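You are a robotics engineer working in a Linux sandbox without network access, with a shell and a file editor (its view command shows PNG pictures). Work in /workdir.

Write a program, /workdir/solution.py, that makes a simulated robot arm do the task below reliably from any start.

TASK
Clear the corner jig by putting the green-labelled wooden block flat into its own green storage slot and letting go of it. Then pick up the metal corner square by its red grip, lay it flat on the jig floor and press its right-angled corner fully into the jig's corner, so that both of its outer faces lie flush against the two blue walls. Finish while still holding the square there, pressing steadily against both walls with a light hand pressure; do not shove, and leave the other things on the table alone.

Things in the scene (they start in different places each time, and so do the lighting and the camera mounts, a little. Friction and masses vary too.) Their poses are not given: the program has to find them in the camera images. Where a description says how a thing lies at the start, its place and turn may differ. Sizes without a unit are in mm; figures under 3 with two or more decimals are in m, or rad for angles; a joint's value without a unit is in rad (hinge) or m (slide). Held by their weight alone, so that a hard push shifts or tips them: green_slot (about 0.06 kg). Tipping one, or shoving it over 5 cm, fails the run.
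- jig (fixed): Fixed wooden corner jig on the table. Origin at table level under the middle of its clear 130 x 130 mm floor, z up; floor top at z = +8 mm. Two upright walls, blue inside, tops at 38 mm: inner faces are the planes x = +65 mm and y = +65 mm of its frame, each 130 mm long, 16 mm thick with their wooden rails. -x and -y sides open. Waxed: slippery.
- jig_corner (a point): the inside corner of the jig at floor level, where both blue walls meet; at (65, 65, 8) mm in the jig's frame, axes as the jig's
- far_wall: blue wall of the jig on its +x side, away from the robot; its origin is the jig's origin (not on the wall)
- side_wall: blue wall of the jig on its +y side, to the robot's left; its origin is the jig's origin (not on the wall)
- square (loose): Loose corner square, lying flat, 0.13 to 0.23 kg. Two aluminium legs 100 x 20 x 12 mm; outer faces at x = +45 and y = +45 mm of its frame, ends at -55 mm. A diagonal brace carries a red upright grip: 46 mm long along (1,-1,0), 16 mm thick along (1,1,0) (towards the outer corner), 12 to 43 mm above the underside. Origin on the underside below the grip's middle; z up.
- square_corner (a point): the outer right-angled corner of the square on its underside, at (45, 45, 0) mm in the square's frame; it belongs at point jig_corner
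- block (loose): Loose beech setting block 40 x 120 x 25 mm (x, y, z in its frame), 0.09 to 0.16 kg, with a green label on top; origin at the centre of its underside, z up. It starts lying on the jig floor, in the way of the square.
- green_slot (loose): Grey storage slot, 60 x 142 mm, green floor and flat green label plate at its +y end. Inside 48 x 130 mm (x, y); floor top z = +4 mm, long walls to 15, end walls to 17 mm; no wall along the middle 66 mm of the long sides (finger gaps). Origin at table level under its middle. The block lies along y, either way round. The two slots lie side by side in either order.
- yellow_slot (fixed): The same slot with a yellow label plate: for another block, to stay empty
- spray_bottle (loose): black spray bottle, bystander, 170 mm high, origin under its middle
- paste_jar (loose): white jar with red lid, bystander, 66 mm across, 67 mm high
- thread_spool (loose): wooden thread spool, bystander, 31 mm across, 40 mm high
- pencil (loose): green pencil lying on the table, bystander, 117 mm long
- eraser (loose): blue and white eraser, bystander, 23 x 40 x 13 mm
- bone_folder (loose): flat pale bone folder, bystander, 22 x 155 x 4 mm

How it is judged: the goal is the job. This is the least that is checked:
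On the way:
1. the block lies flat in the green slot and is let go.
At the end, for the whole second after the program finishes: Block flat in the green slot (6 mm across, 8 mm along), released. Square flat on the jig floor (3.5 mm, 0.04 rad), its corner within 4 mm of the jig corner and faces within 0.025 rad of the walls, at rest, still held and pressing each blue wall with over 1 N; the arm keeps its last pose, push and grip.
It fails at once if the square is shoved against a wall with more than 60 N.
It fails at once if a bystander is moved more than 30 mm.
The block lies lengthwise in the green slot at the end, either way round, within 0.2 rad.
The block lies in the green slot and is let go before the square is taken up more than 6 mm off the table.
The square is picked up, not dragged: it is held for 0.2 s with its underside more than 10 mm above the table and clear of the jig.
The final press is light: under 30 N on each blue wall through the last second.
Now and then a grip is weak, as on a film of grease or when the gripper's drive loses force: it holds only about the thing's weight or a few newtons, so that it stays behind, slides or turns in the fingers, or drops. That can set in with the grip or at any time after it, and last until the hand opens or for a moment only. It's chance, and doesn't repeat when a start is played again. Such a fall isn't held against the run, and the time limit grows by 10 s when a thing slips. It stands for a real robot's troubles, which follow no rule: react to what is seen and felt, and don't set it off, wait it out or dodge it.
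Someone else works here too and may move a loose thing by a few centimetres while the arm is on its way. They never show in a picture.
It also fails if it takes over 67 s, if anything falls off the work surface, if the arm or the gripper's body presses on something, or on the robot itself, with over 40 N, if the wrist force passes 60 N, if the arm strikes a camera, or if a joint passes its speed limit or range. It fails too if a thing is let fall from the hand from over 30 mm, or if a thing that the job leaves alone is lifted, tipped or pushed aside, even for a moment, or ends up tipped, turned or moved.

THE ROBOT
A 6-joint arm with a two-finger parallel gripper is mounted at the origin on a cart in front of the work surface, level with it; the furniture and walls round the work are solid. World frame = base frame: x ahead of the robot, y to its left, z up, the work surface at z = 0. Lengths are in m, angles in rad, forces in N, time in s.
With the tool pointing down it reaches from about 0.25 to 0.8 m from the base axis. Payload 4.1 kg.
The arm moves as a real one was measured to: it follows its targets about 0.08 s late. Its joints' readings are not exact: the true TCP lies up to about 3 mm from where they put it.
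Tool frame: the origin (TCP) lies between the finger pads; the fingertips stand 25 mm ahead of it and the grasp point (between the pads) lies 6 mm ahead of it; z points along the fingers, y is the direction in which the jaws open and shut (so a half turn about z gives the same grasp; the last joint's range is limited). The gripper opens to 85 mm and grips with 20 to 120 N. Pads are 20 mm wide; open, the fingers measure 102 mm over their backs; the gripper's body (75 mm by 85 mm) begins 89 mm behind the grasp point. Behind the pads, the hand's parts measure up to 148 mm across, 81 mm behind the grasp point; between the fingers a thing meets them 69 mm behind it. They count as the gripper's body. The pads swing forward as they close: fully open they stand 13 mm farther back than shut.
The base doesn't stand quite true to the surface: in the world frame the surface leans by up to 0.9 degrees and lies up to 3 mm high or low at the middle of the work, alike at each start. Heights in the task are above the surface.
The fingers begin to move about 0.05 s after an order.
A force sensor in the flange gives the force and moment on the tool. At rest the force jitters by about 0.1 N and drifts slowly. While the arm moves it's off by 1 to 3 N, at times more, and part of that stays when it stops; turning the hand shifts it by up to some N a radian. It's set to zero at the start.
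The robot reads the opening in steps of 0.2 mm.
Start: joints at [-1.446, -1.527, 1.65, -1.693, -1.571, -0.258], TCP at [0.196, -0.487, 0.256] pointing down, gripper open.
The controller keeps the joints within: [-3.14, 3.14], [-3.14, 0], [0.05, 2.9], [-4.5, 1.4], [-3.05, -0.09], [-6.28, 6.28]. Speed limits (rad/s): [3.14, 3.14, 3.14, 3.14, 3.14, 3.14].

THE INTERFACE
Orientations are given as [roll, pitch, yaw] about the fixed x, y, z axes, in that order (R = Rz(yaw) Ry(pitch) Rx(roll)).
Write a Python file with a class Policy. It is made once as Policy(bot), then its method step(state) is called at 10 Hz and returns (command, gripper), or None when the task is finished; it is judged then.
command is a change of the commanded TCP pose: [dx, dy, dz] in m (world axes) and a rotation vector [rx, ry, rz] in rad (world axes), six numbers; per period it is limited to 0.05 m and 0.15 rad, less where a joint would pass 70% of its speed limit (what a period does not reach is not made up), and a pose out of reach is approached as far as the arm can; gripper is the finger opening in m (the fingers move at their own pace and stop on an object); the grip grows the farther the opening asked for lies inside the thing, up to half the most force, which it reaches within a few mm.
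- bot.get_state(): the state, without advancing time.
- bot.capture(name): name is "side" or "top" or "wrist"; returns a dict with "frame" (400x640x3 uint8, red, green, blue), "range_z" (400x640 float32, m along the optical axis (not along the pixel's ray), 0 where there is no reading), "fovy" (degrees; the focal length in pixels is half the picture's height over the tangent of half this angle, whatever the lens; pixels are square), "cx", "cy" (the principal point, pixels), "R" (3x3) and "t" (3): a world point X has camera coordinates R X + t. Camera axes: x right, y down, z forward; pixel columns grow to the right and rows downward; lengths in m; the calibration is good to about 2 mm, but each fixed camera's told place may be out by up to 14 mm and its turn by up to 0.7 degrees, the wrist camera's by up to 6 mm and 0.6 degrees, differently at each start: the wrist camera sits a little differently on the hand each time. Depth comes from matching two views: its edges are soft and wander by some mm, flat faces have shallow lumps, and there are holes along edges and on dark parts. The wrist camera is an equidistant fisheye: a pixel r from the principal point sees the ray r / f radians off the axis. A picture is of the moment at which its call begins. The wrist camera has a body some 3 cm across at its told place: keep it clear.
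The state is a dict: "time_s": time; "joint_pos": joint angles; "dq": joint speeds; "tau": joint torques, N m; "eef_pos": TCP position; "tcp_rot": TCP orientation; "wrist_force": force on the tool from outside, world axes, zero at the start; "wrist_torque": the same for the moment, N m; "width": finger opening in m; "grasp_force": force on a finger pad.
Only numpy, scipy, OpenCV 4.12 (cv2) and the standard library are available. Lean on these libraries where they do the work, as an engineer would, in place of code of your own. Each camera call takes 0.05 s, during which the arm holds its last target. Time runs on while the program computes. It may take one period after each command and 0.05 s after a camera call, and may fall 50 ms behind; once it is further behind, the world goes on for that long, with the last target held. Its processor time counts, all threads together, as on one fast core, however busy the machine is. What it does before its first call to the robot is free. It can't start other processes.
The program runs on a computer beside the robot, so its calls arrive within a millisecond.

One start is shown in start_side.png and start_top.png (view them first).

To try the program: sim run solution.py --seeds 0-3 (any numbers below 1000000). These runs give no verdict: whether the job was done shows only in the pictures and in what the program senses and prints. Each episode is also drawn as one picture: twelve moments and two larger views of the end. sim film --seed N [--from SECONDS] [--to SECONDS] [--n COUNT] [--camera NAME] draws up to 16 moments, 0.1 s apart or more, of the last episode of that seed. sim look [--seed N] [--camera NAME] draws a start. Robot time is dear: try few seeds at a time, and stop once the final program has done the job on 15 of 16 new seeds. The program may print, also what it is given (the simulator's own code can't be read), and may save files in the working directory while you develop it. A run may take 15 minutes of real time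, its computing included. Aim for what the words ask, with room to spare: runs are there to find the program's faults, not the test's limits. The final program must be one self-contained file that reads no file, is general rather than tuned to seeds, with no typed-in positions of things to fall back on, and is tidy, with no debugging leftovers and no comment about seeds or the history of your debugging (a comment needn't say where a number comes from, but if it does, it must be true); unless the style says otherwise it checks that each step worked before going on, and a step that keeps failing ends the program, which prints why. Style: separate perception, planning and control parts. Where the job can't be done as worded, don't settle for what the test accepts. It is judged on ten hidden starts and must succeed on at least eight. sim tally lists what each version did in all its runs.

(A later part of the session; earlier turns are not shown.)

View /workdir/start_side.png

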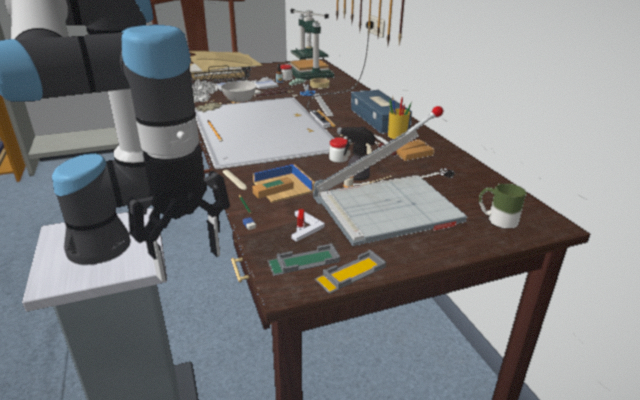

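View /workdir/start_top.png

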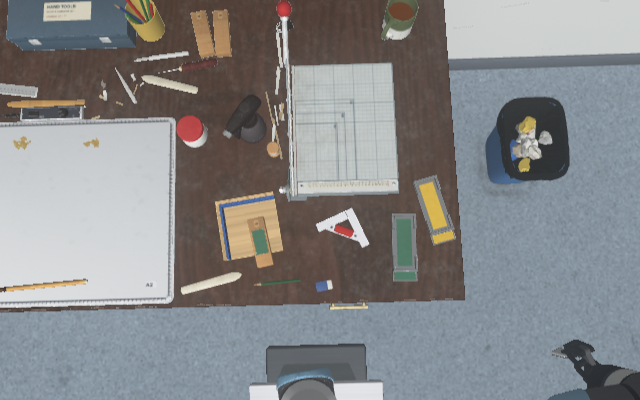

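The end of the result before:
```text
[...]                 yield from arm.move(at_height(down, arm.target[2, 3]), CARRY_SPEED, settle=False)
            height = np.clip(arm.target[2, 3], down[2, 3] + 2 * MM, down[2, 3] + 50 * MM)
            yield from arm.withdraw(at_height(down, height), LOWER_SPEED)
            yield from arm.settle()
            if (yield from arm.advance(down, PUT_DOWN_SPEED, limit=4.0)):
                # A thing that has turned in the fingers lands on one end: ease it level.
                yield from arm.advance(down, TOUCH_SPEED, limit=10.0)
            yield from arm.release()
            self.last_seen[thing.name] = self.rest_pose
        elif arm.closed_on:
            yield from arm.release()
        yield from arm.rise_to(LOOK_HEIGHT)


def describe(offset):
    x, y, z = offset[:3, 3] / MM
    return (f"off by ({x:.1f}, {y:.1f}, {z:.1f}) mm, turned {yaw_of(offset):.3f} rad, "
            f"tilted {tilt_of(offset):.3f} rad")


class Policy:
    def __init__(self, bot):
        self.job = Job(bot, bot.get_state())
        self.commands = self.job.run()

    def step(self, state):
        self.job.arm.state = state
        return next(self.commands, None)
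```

```bash
cd /workdir; sim run solution.py --seeds 200-207 | grep -v "survey the table: \|measure the jig: \|printed"
```

```text
seed 200: ran (33.63 s, 0.18 s of it while the program computed)
  peaks (forces smoothed over 0.04 s; joint_speed as a share of its limit): {'wrist_N': 12.41, 'joint_speed': 0.45}
     18.0 s  store the block: off by (0.6, 0.2, 0.0) mm, turned 0.002 rad, tilted 0.000 rad, label up
     32.3 s  seat the square: off by (-0.1, -1.0, 0.1) mm, turned -0.002 rad, tilted 0.000 rad, pressing with 8.3 N and 8.5 N
seed 201: ran (33.82 s, 0.17 s of it while the program computed)
  peaks (forces smoothed over 0.04 s; joint_speed as a share of its limit): {'wrist_N': 11.86, 'joint_speed': 0.42}
     18.7 s  store the block: off by (0.9, 0.2, 0.1) mm, turned 0.013 rad, tilted 0.000 rad, label up
     32.5 s  seat the square: off by (-0.5, 0.3, 0.1) mm, turned -0.001 rad, tilted 0.000 rad, pressing with 8.6 N and 7.9 N
seed 202: ran (34.72 s, 0.17 s of it while the program computed)
  peaks (forces smoothed over 0.04 s; joint_speed as a share of its limit): {'wrist_N': 12.62, 'joint_speed': 0.52}
     18.9 s  store the block: off by (-0.5, 0.0, 0.2) mm, turned -0.005 rad, tilted 0.000 rad, label up
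     33.4 s  seat the square: off by (-0.7, -0.4, 0.3) mm, turned -0.001 rad, tilted 0.000 rad, pressing with 8.7 N and 8.2 N
seed 203: ran (33.29 s, 0.14 s of it while the program computed)
  peaks (forces smoothed over 0.04 s; joint_speed as a share of its limit): {'wrist_N': 12.03, 'joint_speed': 0.48}; upsets: ['green_slot was moved 23 mm at 12.0 s']
     17.4 s  store the block: off by (-0.4, 0.1, 0.2) mm, turned -0.002 rad, tilted 0.000 rad, label up
     31.9 s  seat the square: off by (-0.9, -0.3, 0.6) mm, turned -0.002 rad, tilted 0.000 rad, pressing with 8.3 N and 8.1 N
seed 204: ran (33.43 s, 0.18 s of it while the program computed)
  peaks (forces smoothed over 0.04 s; joint_speed as a share of its limit): {'wrist_N': 11.92, 'joint_speed': 0.55}
     17.9 s  store the block: off by (0.4, 0.1, 0.2) mm, turned -0.001 rad, tilted 0.000 rad, label up
     32.1 s  seat the square: off by (-0.4, -0.8, 0.3) mm, turned -0.002 rad, tilted 0.000 rad, pressing with 8.4 N and 8.3 N
seed 205: ran (30.22 s, 0.17 s of it while the program computed)
  peaks (forces smoothed over 0.04 s; joint_speed as a share of its limit): {'wrist_N': 12.05, 'joint_speed': 0.42}; upsets: ['green_slot was moved 21 mm at 1.3 s']
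     17.6 s  store the block: off by (-0.1, 0.1, 0.2) mm, turned -0.002 rad, tilted 0.000 rad, label up
     28.9 s  seat the square: off by (-0.7, 0.0, 0.5) mm, turned -0.004 rad, tilted 0.000 rad, pressing with 8.6 N and 8.2 N
seed 206: ran (31.1 s, 0.15 s of it while the program computed)
  peaks (forces smoothed over 0.04 s; joint_speed as a share of its limit): {'wrist_N': 12.08, 'joint_speed': 0.42}; upsets: ['green_slot was moved 22 mm at 12.9 s']
     18.4 s  store the block: off by (0.7, 0.1, 0.1) mm, turned 0.007 rad, tilted 0.000 rad, label up
     29.8 s  seat the square: off by (-0.2, -1.0, 0.1) mm, turned -0.002 rad, tilted 0.000 rad, pressing with 8.4 N and 8.4 N
seed 207: ran (36.02 s, 0.17 s of it while the program computed)
  peaks (forces smoothed over 0.04 s; joint_speed as a share of its limit): {'wrist_N': 12.46, 'joint_speed': 0.49}; upsets: ['green_slot was moved 16 mm at 12.8 s']
     19.8 s  store the block: off by (0.1, 0.1, 0.1) mm, turned -0.005 rad, tilted 0.000 rad, label up
     34.7 s  seat the square: off by (-0.3, 0.0, 0.1) mm, turned -0.003 rad, tilted 0.000 rad, pressing with 8.9 N and 8.4 N
seed 200 drawn, picture: /workdir/pics/film_63_200.png
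seed 201 drawn, picture: /workdir/pics/film_63_201.png
seed 202 drawn, picture: /workdir/pics/film_63_202.png
seed 203 drawn, picture: /workdir/pics/film_63_203.png
seed 204 drawn, picture: /workdir/pics/film_63_204.png
seed 205 drawn, picture: /workdir/pics/film_63_205.png
seed 206 drawn, picture: /workdir/pics/film_63_206.png
seed 207 drawn, picture: /workdir/pics/film_63_207.png
8 run
```

```bash
cd /workdir; sim run solution.py --seeds 208-215 | grep -v "survey the table: \|measure the jig: \|printed\|drawn"; python3 -c "
import cv2,glob,numpy as np
a=[cv2.imread(glob.glob(f'pics/film_*_{s}.png')[0]) for s in range(200,216)]
for n,(x0,x1,y0,y1) in dict(m=(130,430,780,1030),m2=(720,1140,790,1040)).items():
    o=[cv2.resize(i[y0:y1,x0:x1],None,fx=1.15 if n=='m2' else 1.5,fy=1.15 if n=='m2' else 1.5) for i in a]
    cv2.imwrite(n+'.png',np.vstack([np.hstack(o[i:i+4]) for i in range(0,16,4)]))"; sim tally | tail -12
```

View /workdir/m.png

View /workdir/m2.png

```text
seed 208: ran (32.72 s, 0.17 s of it while the program computed)
  peaks (forces smoothed over 0.04 s; joint_speed as a share of its limit): {'wrist_N': 12.31, 'joint_speed': 0.42}
     19.1 s  store the block: off by (-0.3, 0.1, 0.1) mm, turned -0.001 rad, tilted 0.000 rad, label up
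     31.4 s  seat the square: off by (-0.4, -0.0, 0.1) mm, turned -0.000 rad, tilted 0.000 rad, pressing with 8.6 N and 8.5 N
seed 209: ran (31.81 s, 0.16 s of it while the program computed)
  peaks (forces smoothed over 0.04 s; joint_speed as a share of its limit): {'wrist_N': 13.72, 'joint_speed': 0.42}
     18.3 s  store the block: off by (-0.5, -0.2, 0.1) mm, turned -0.004 rad, tilted 0.000 rad, label up
     30.5 s  seat the square: off by (-0.5, -0.6, 0.2) mm, turned -0.002 rad, tilted 0.000 rad, pressing with 8.1 N and 8.4 N
seed 210: ran (32.22 s, 0.17 s of it while the program computed)
  peaks (forces smoothed over 0.04 s; joint_speed as a share of its limit): {'wrist_N': 12.12, 'joint_speed': 0.43}; upsets: ['green_slot was moved 23 mm at 12.3 s']
     18.2 s  store the block: off by (-0.1, 0.1, -0.0) mm, turned -0.003 rad, tilted 0.000 rad, label up
     30.9 s  seat the square: off by (-0.3, -0.7, 0.2) mm, turned -0.003 rad, tilted 0.000 rad, pressing with 8.5 N and 8.3 N
seed 211: ran (34.33 s, 0.17 s of it while the program computed)
  peaks (forces smoothed over 0.04 s; joint_speed as a share of its limit): {'wrist_N': 12.83, 'joint_speed': 0.51}; upsets: ['green_slot was moved 22 mm at 12.5 s']
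     18.4 s  store the block: off by (0.5, 0.2, 0.2) mm, turned 0.007 rad, tilted 0.000 rad, label up
     33.0 s  seat the square: off by (-0.4, 0.3, 0.4) mm, turned -0.003 rad, tilted 0.000 rad, pressing with 9.0 N and 8.4 N
seed 212: ran (38.92 s, 0.17 s of it while the program computed)
  peaks (forces smoothed over 0.04 s; joint_speed as a share of its limit): {'wrist_N': 12.51, 'joint_speed': 0.43}
     18.9 s  store the block: off by (0.4, 0.2, 0.1) mm, turned 0.000 rad, tilted 0.000 rad, label up
     24.6 s  seat the square failed: the grip on the square went weak
     37.6 s  seat the square: off by (-0.6, -0.6, 0.4) mm, turned -0.003 rad, tilted 0.000 rad, pressing with 8.8 N and 8.3 N
seed 213: ran (38.2 s, 0.15 s of it while the program computed)
  peaks (forces smoothed over 0.04 s; joint_speed as a share of its limit): {'wrist_N': 12.35, 'joint_speed': 0.42}
     18.6 s  store the block: off by (0.3, 0.4, 0.3) mm, turned 0.005 rad, tilted 0.000 rad, label up
     23.2 s  seat the square failed: the grip on the square went weak
     36.9 s  seat the square: off by (-0.7, 0.1, 0.5) mm, turned -0.003 rad, tilted 0.000 rad, pressing with 8.7 N and 8.3 N
seed 214: ran (32.9 s, 0.15 s of it while the program computed)
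  peaks (forces smoothed over 0.04 s; joint_speed as a share of its limit): {'wrist_N': 11.9, 'joint_speed': 0.42}; upsets: ['green_slot was moved 24 mm at 12.7 s']
     18.9 s  store the block: off by (-0.1, -0.0, 0.1) mm, turned -0.003 rad, tilted 0.000 rad, label up
     31.6 s  seat the square: off by (-0.4, -0.0, 0.0) mm, turned -0.001 rad, tilted 0.000 rad, pressing with 9.0 N and 8.4 N
seed 215: ran (31.91 s, 0.16 s of it while the program computed)
  peaks (forces smoothed over 0.04 s; joint_speed as a share of its limit): {'wrist_N': 12.58, 'joint_speed': 0.44}; upsets: ['green_slot was moved 25 mm at 12.4 s']
     18.4 s  store the block: off by (-0.1, 0.1, 0.1) mm, turned -0.006 rad, tilted 0.000 rad, label up
     30.6 s  seat the square: off by (-0.3, -0.5, 0.2) mm, turned -0.002 rad, tilted 0.000 rad, pressing with 8.6 N and 8.4 N
8 run
version 3, dev.py: 1 runs, on seeds 0; peak wrist force 12 N, highest fall 0 mm, largest shift of a thing to be left alone 0 mm
version 4, dev.py: 4 runs, on seeds 1-4; peak wrist force 18 N, highest fall 0 mm, largest shift of a thing to be left alone 0 mm
version 5, dev.py: 6 runs, on seeds 5-10; peak wrist force 25 N, highest fall 0 mm, largest shift of a thing to be left alone 0 mm
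version 6, dev.py: 1 runs, on seeds 11; peak wrist force 13 N, highest fall 0 mm, largest shift of a thing to be left alone 0 mm
version 7, dev.py: 1 runs, on seeds 12; peak wrist force 38 N, highest fall 12 mm, largest shift of a thing to be left alone 0 mm
version 8, dev.py: 1 runs, on seeds 13; peak wrist force 22 N, highest fall 0 mm, largest shift of a thing to be left alone 0 mm
version 9, dev.py: 3 runs, on seeds 14-16; peak wrist force 12 N, highest fall 46 mm, largest shift of a thing to be left alone 0 mm
version 10, dev.py: 2 runs, on seeds 17-18; peak wrist force 15 N, highest fall 36 mm, largest shift of a thing to be left alone 0 mm
version 11, p2.py: 31 runs, on seeds 15,100-129; peak wrist force 0 N, highest fall 0 mm, largest shift of a thing to be left alone 0 mm
version 12, dev.py: 2 runs, on seeds 15-16; peak wrist force 14 N, highest fall 38 mm, largest shift of a thing to be left alone 0 mm
version 13, dev.py: 1 runs, on seeds 18; peak wrist force 12 N, highest fall 42 mm, largest shift of a thing to be left alone 0 mm
version 14, solution.py as it stands: 16 runs, on seeds 200-215; peak wrist force 14 N, highest fall 0 mm, largest shift of a thing to be left alone 0 mm
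```

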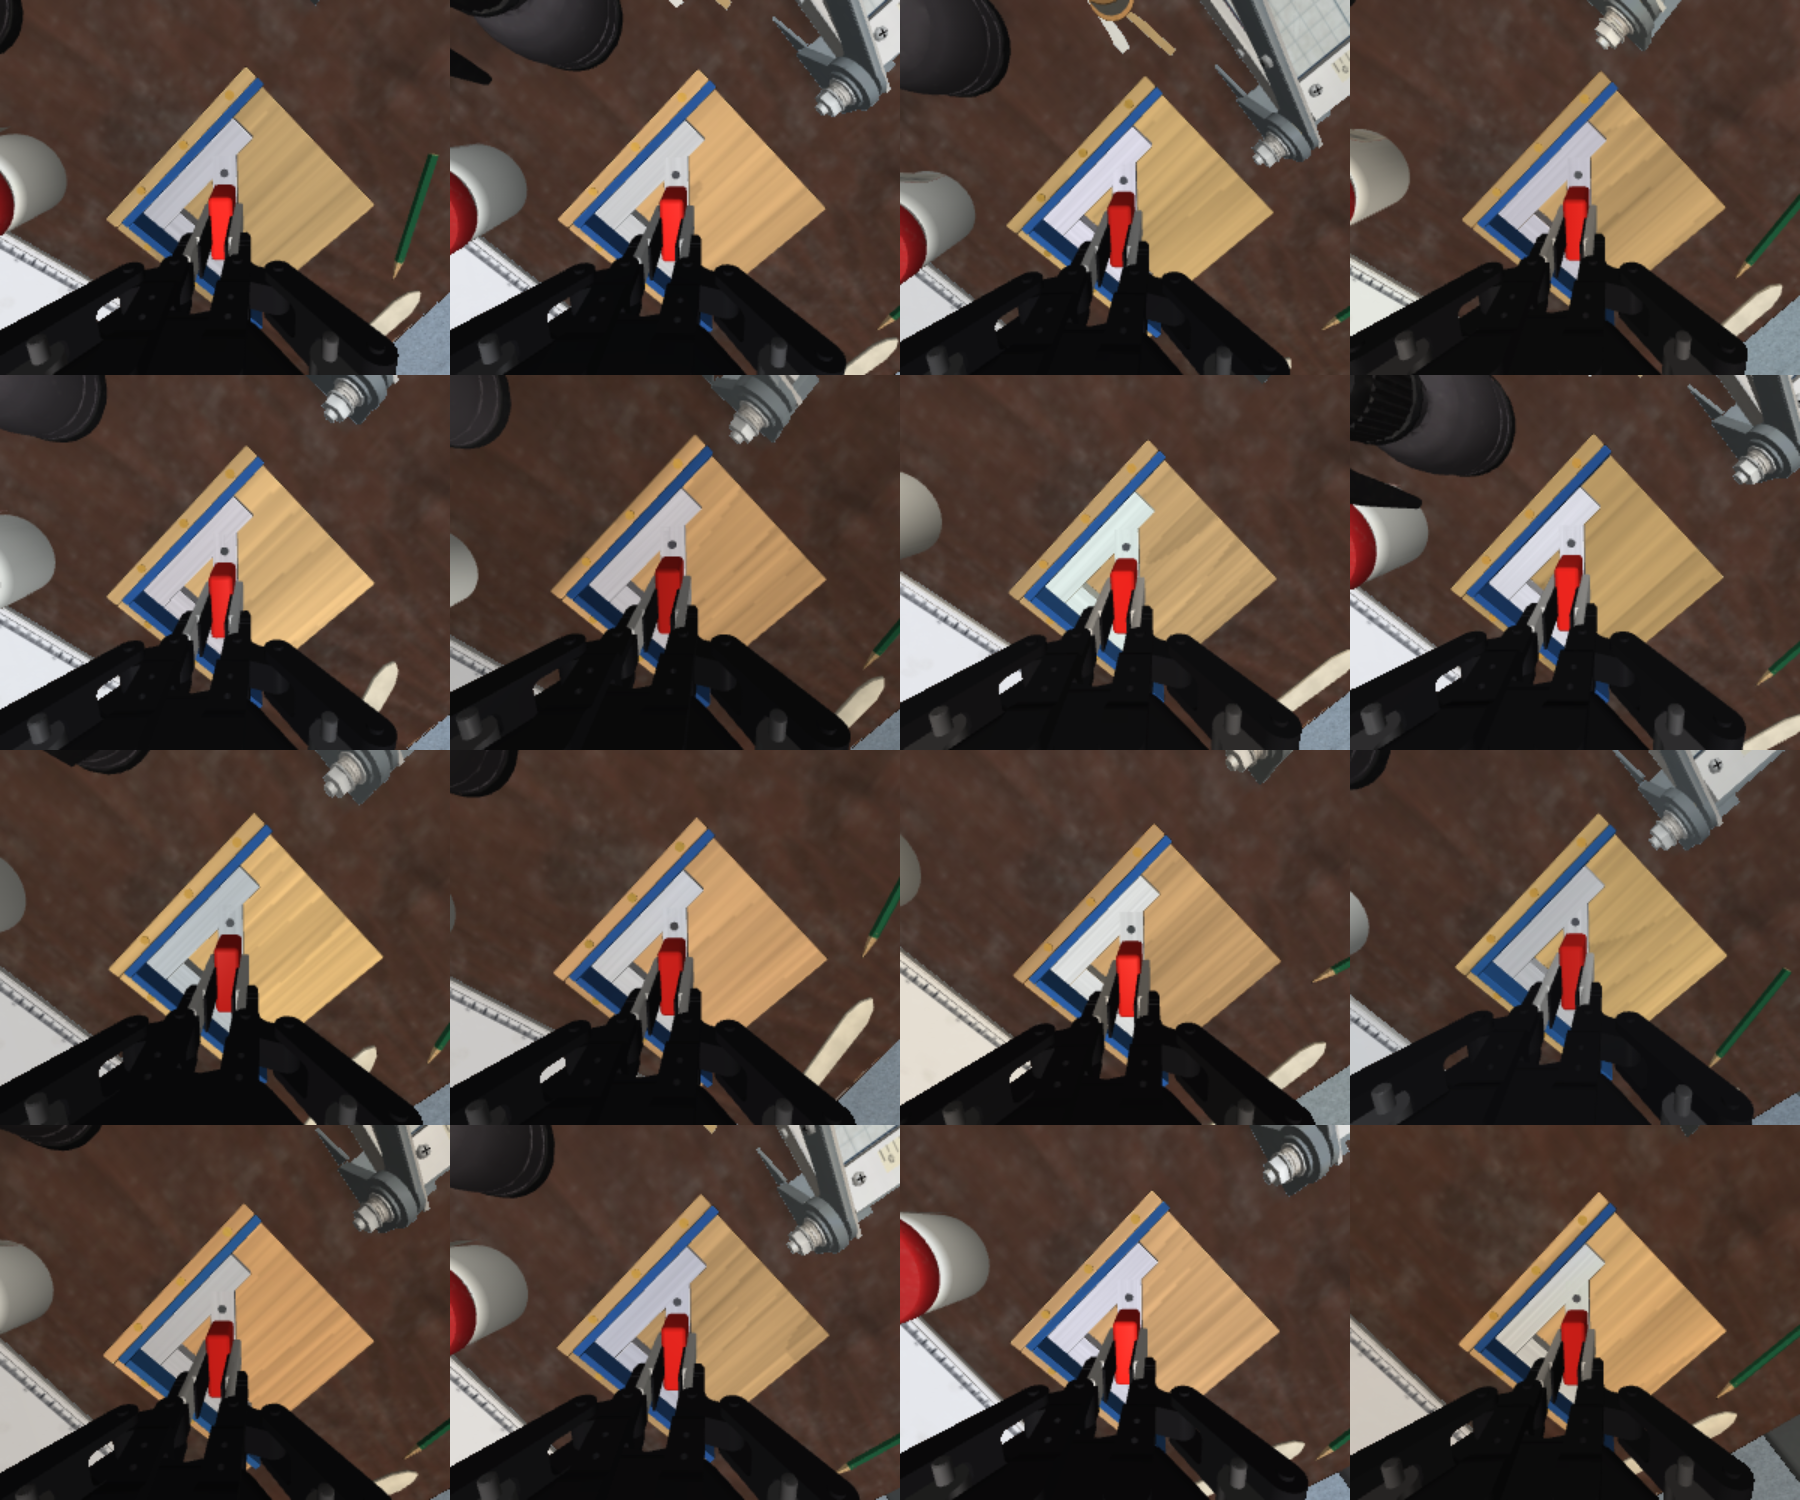

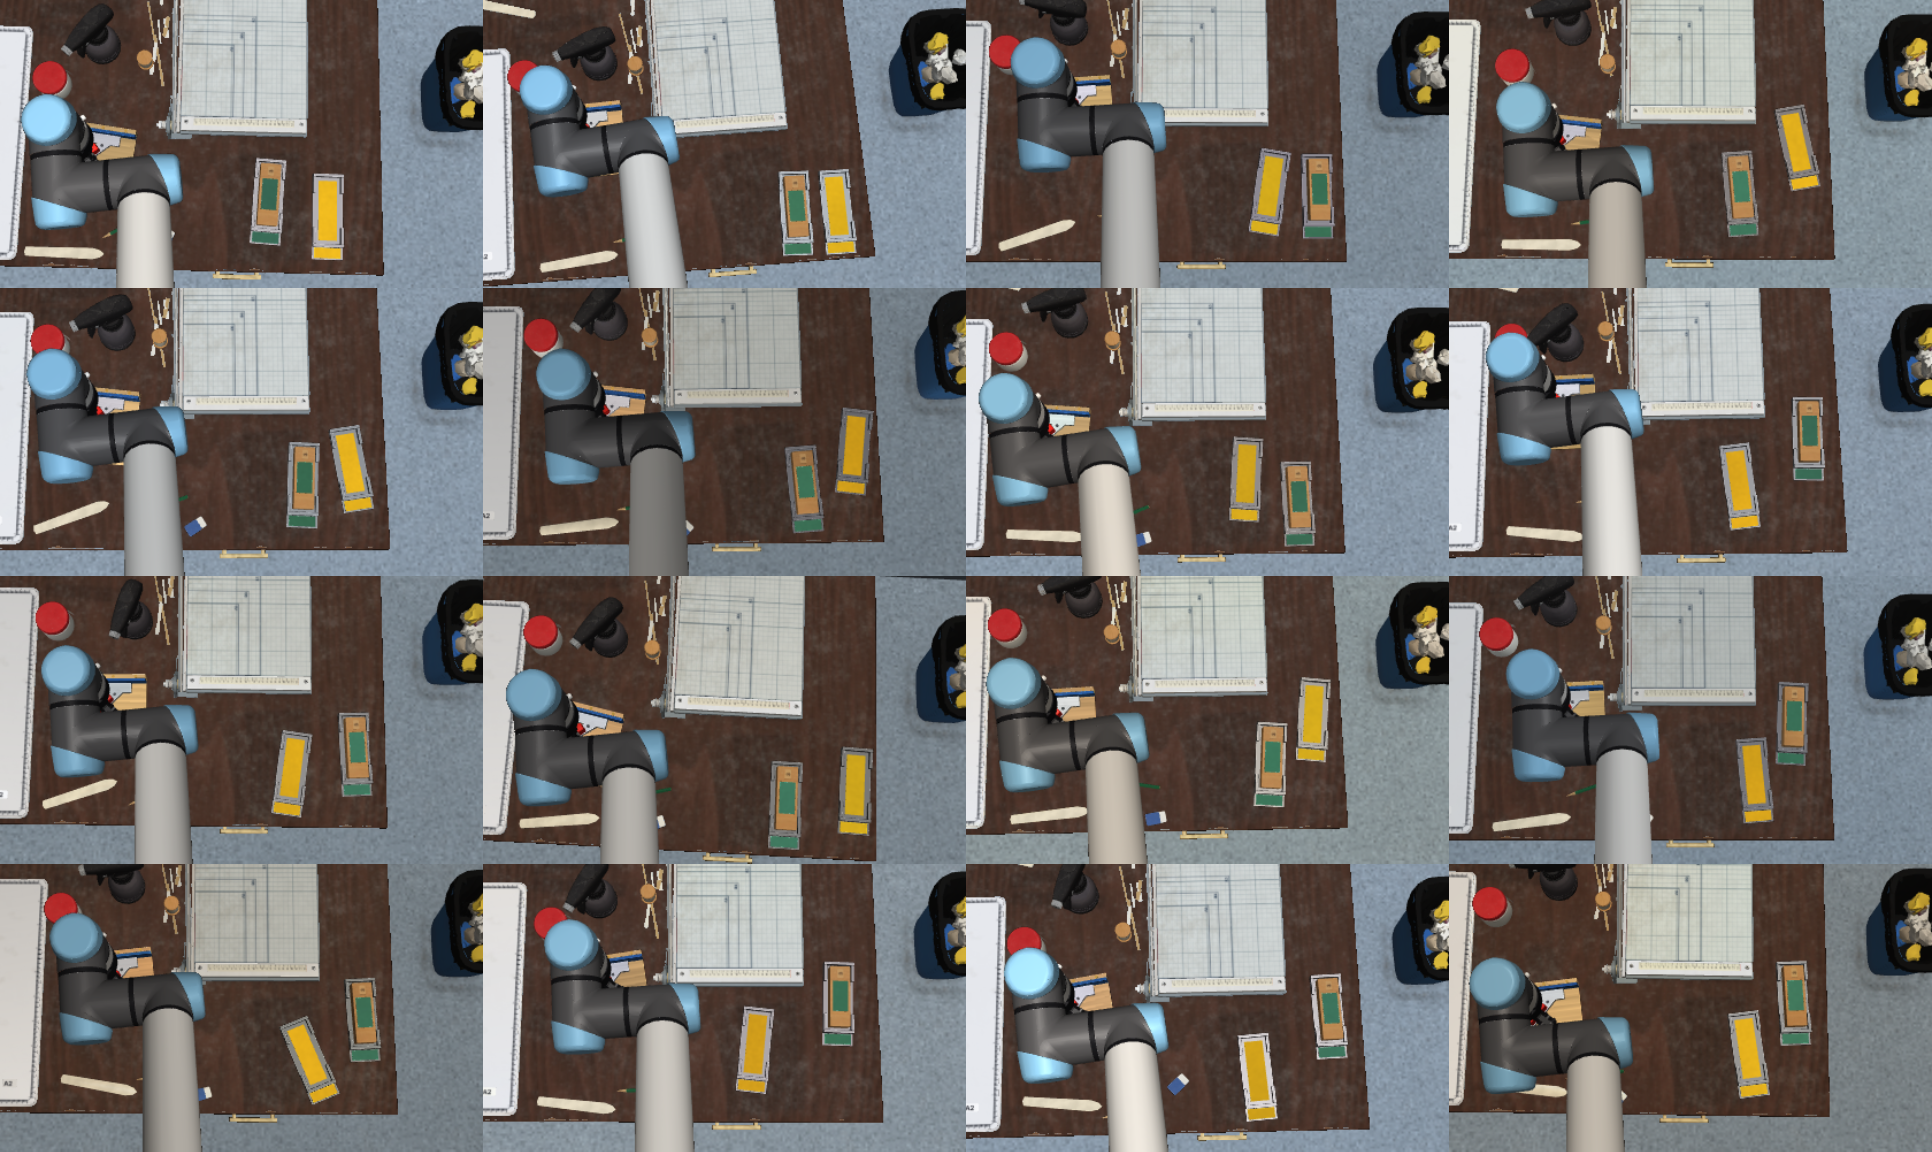

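```bash
cd /workdir; rm -rf d __pycache__ dev.py tail.py touch.py inj.py off*.py p[012].py v[0-3].py lg.py ft.py m.png m2.png; ls; grep -n -i "seed\|debug\|open(" solution.py; sim tally | tail -1
```

```text
pics
solution.py
start_side.png
start_top.png
version 14, solution.py as it stands: 16 runs, on seeds 200-215; peak wrist force 14 N, highest fall 0 mm, largest shift of a thing to be left alone 0 mm
```

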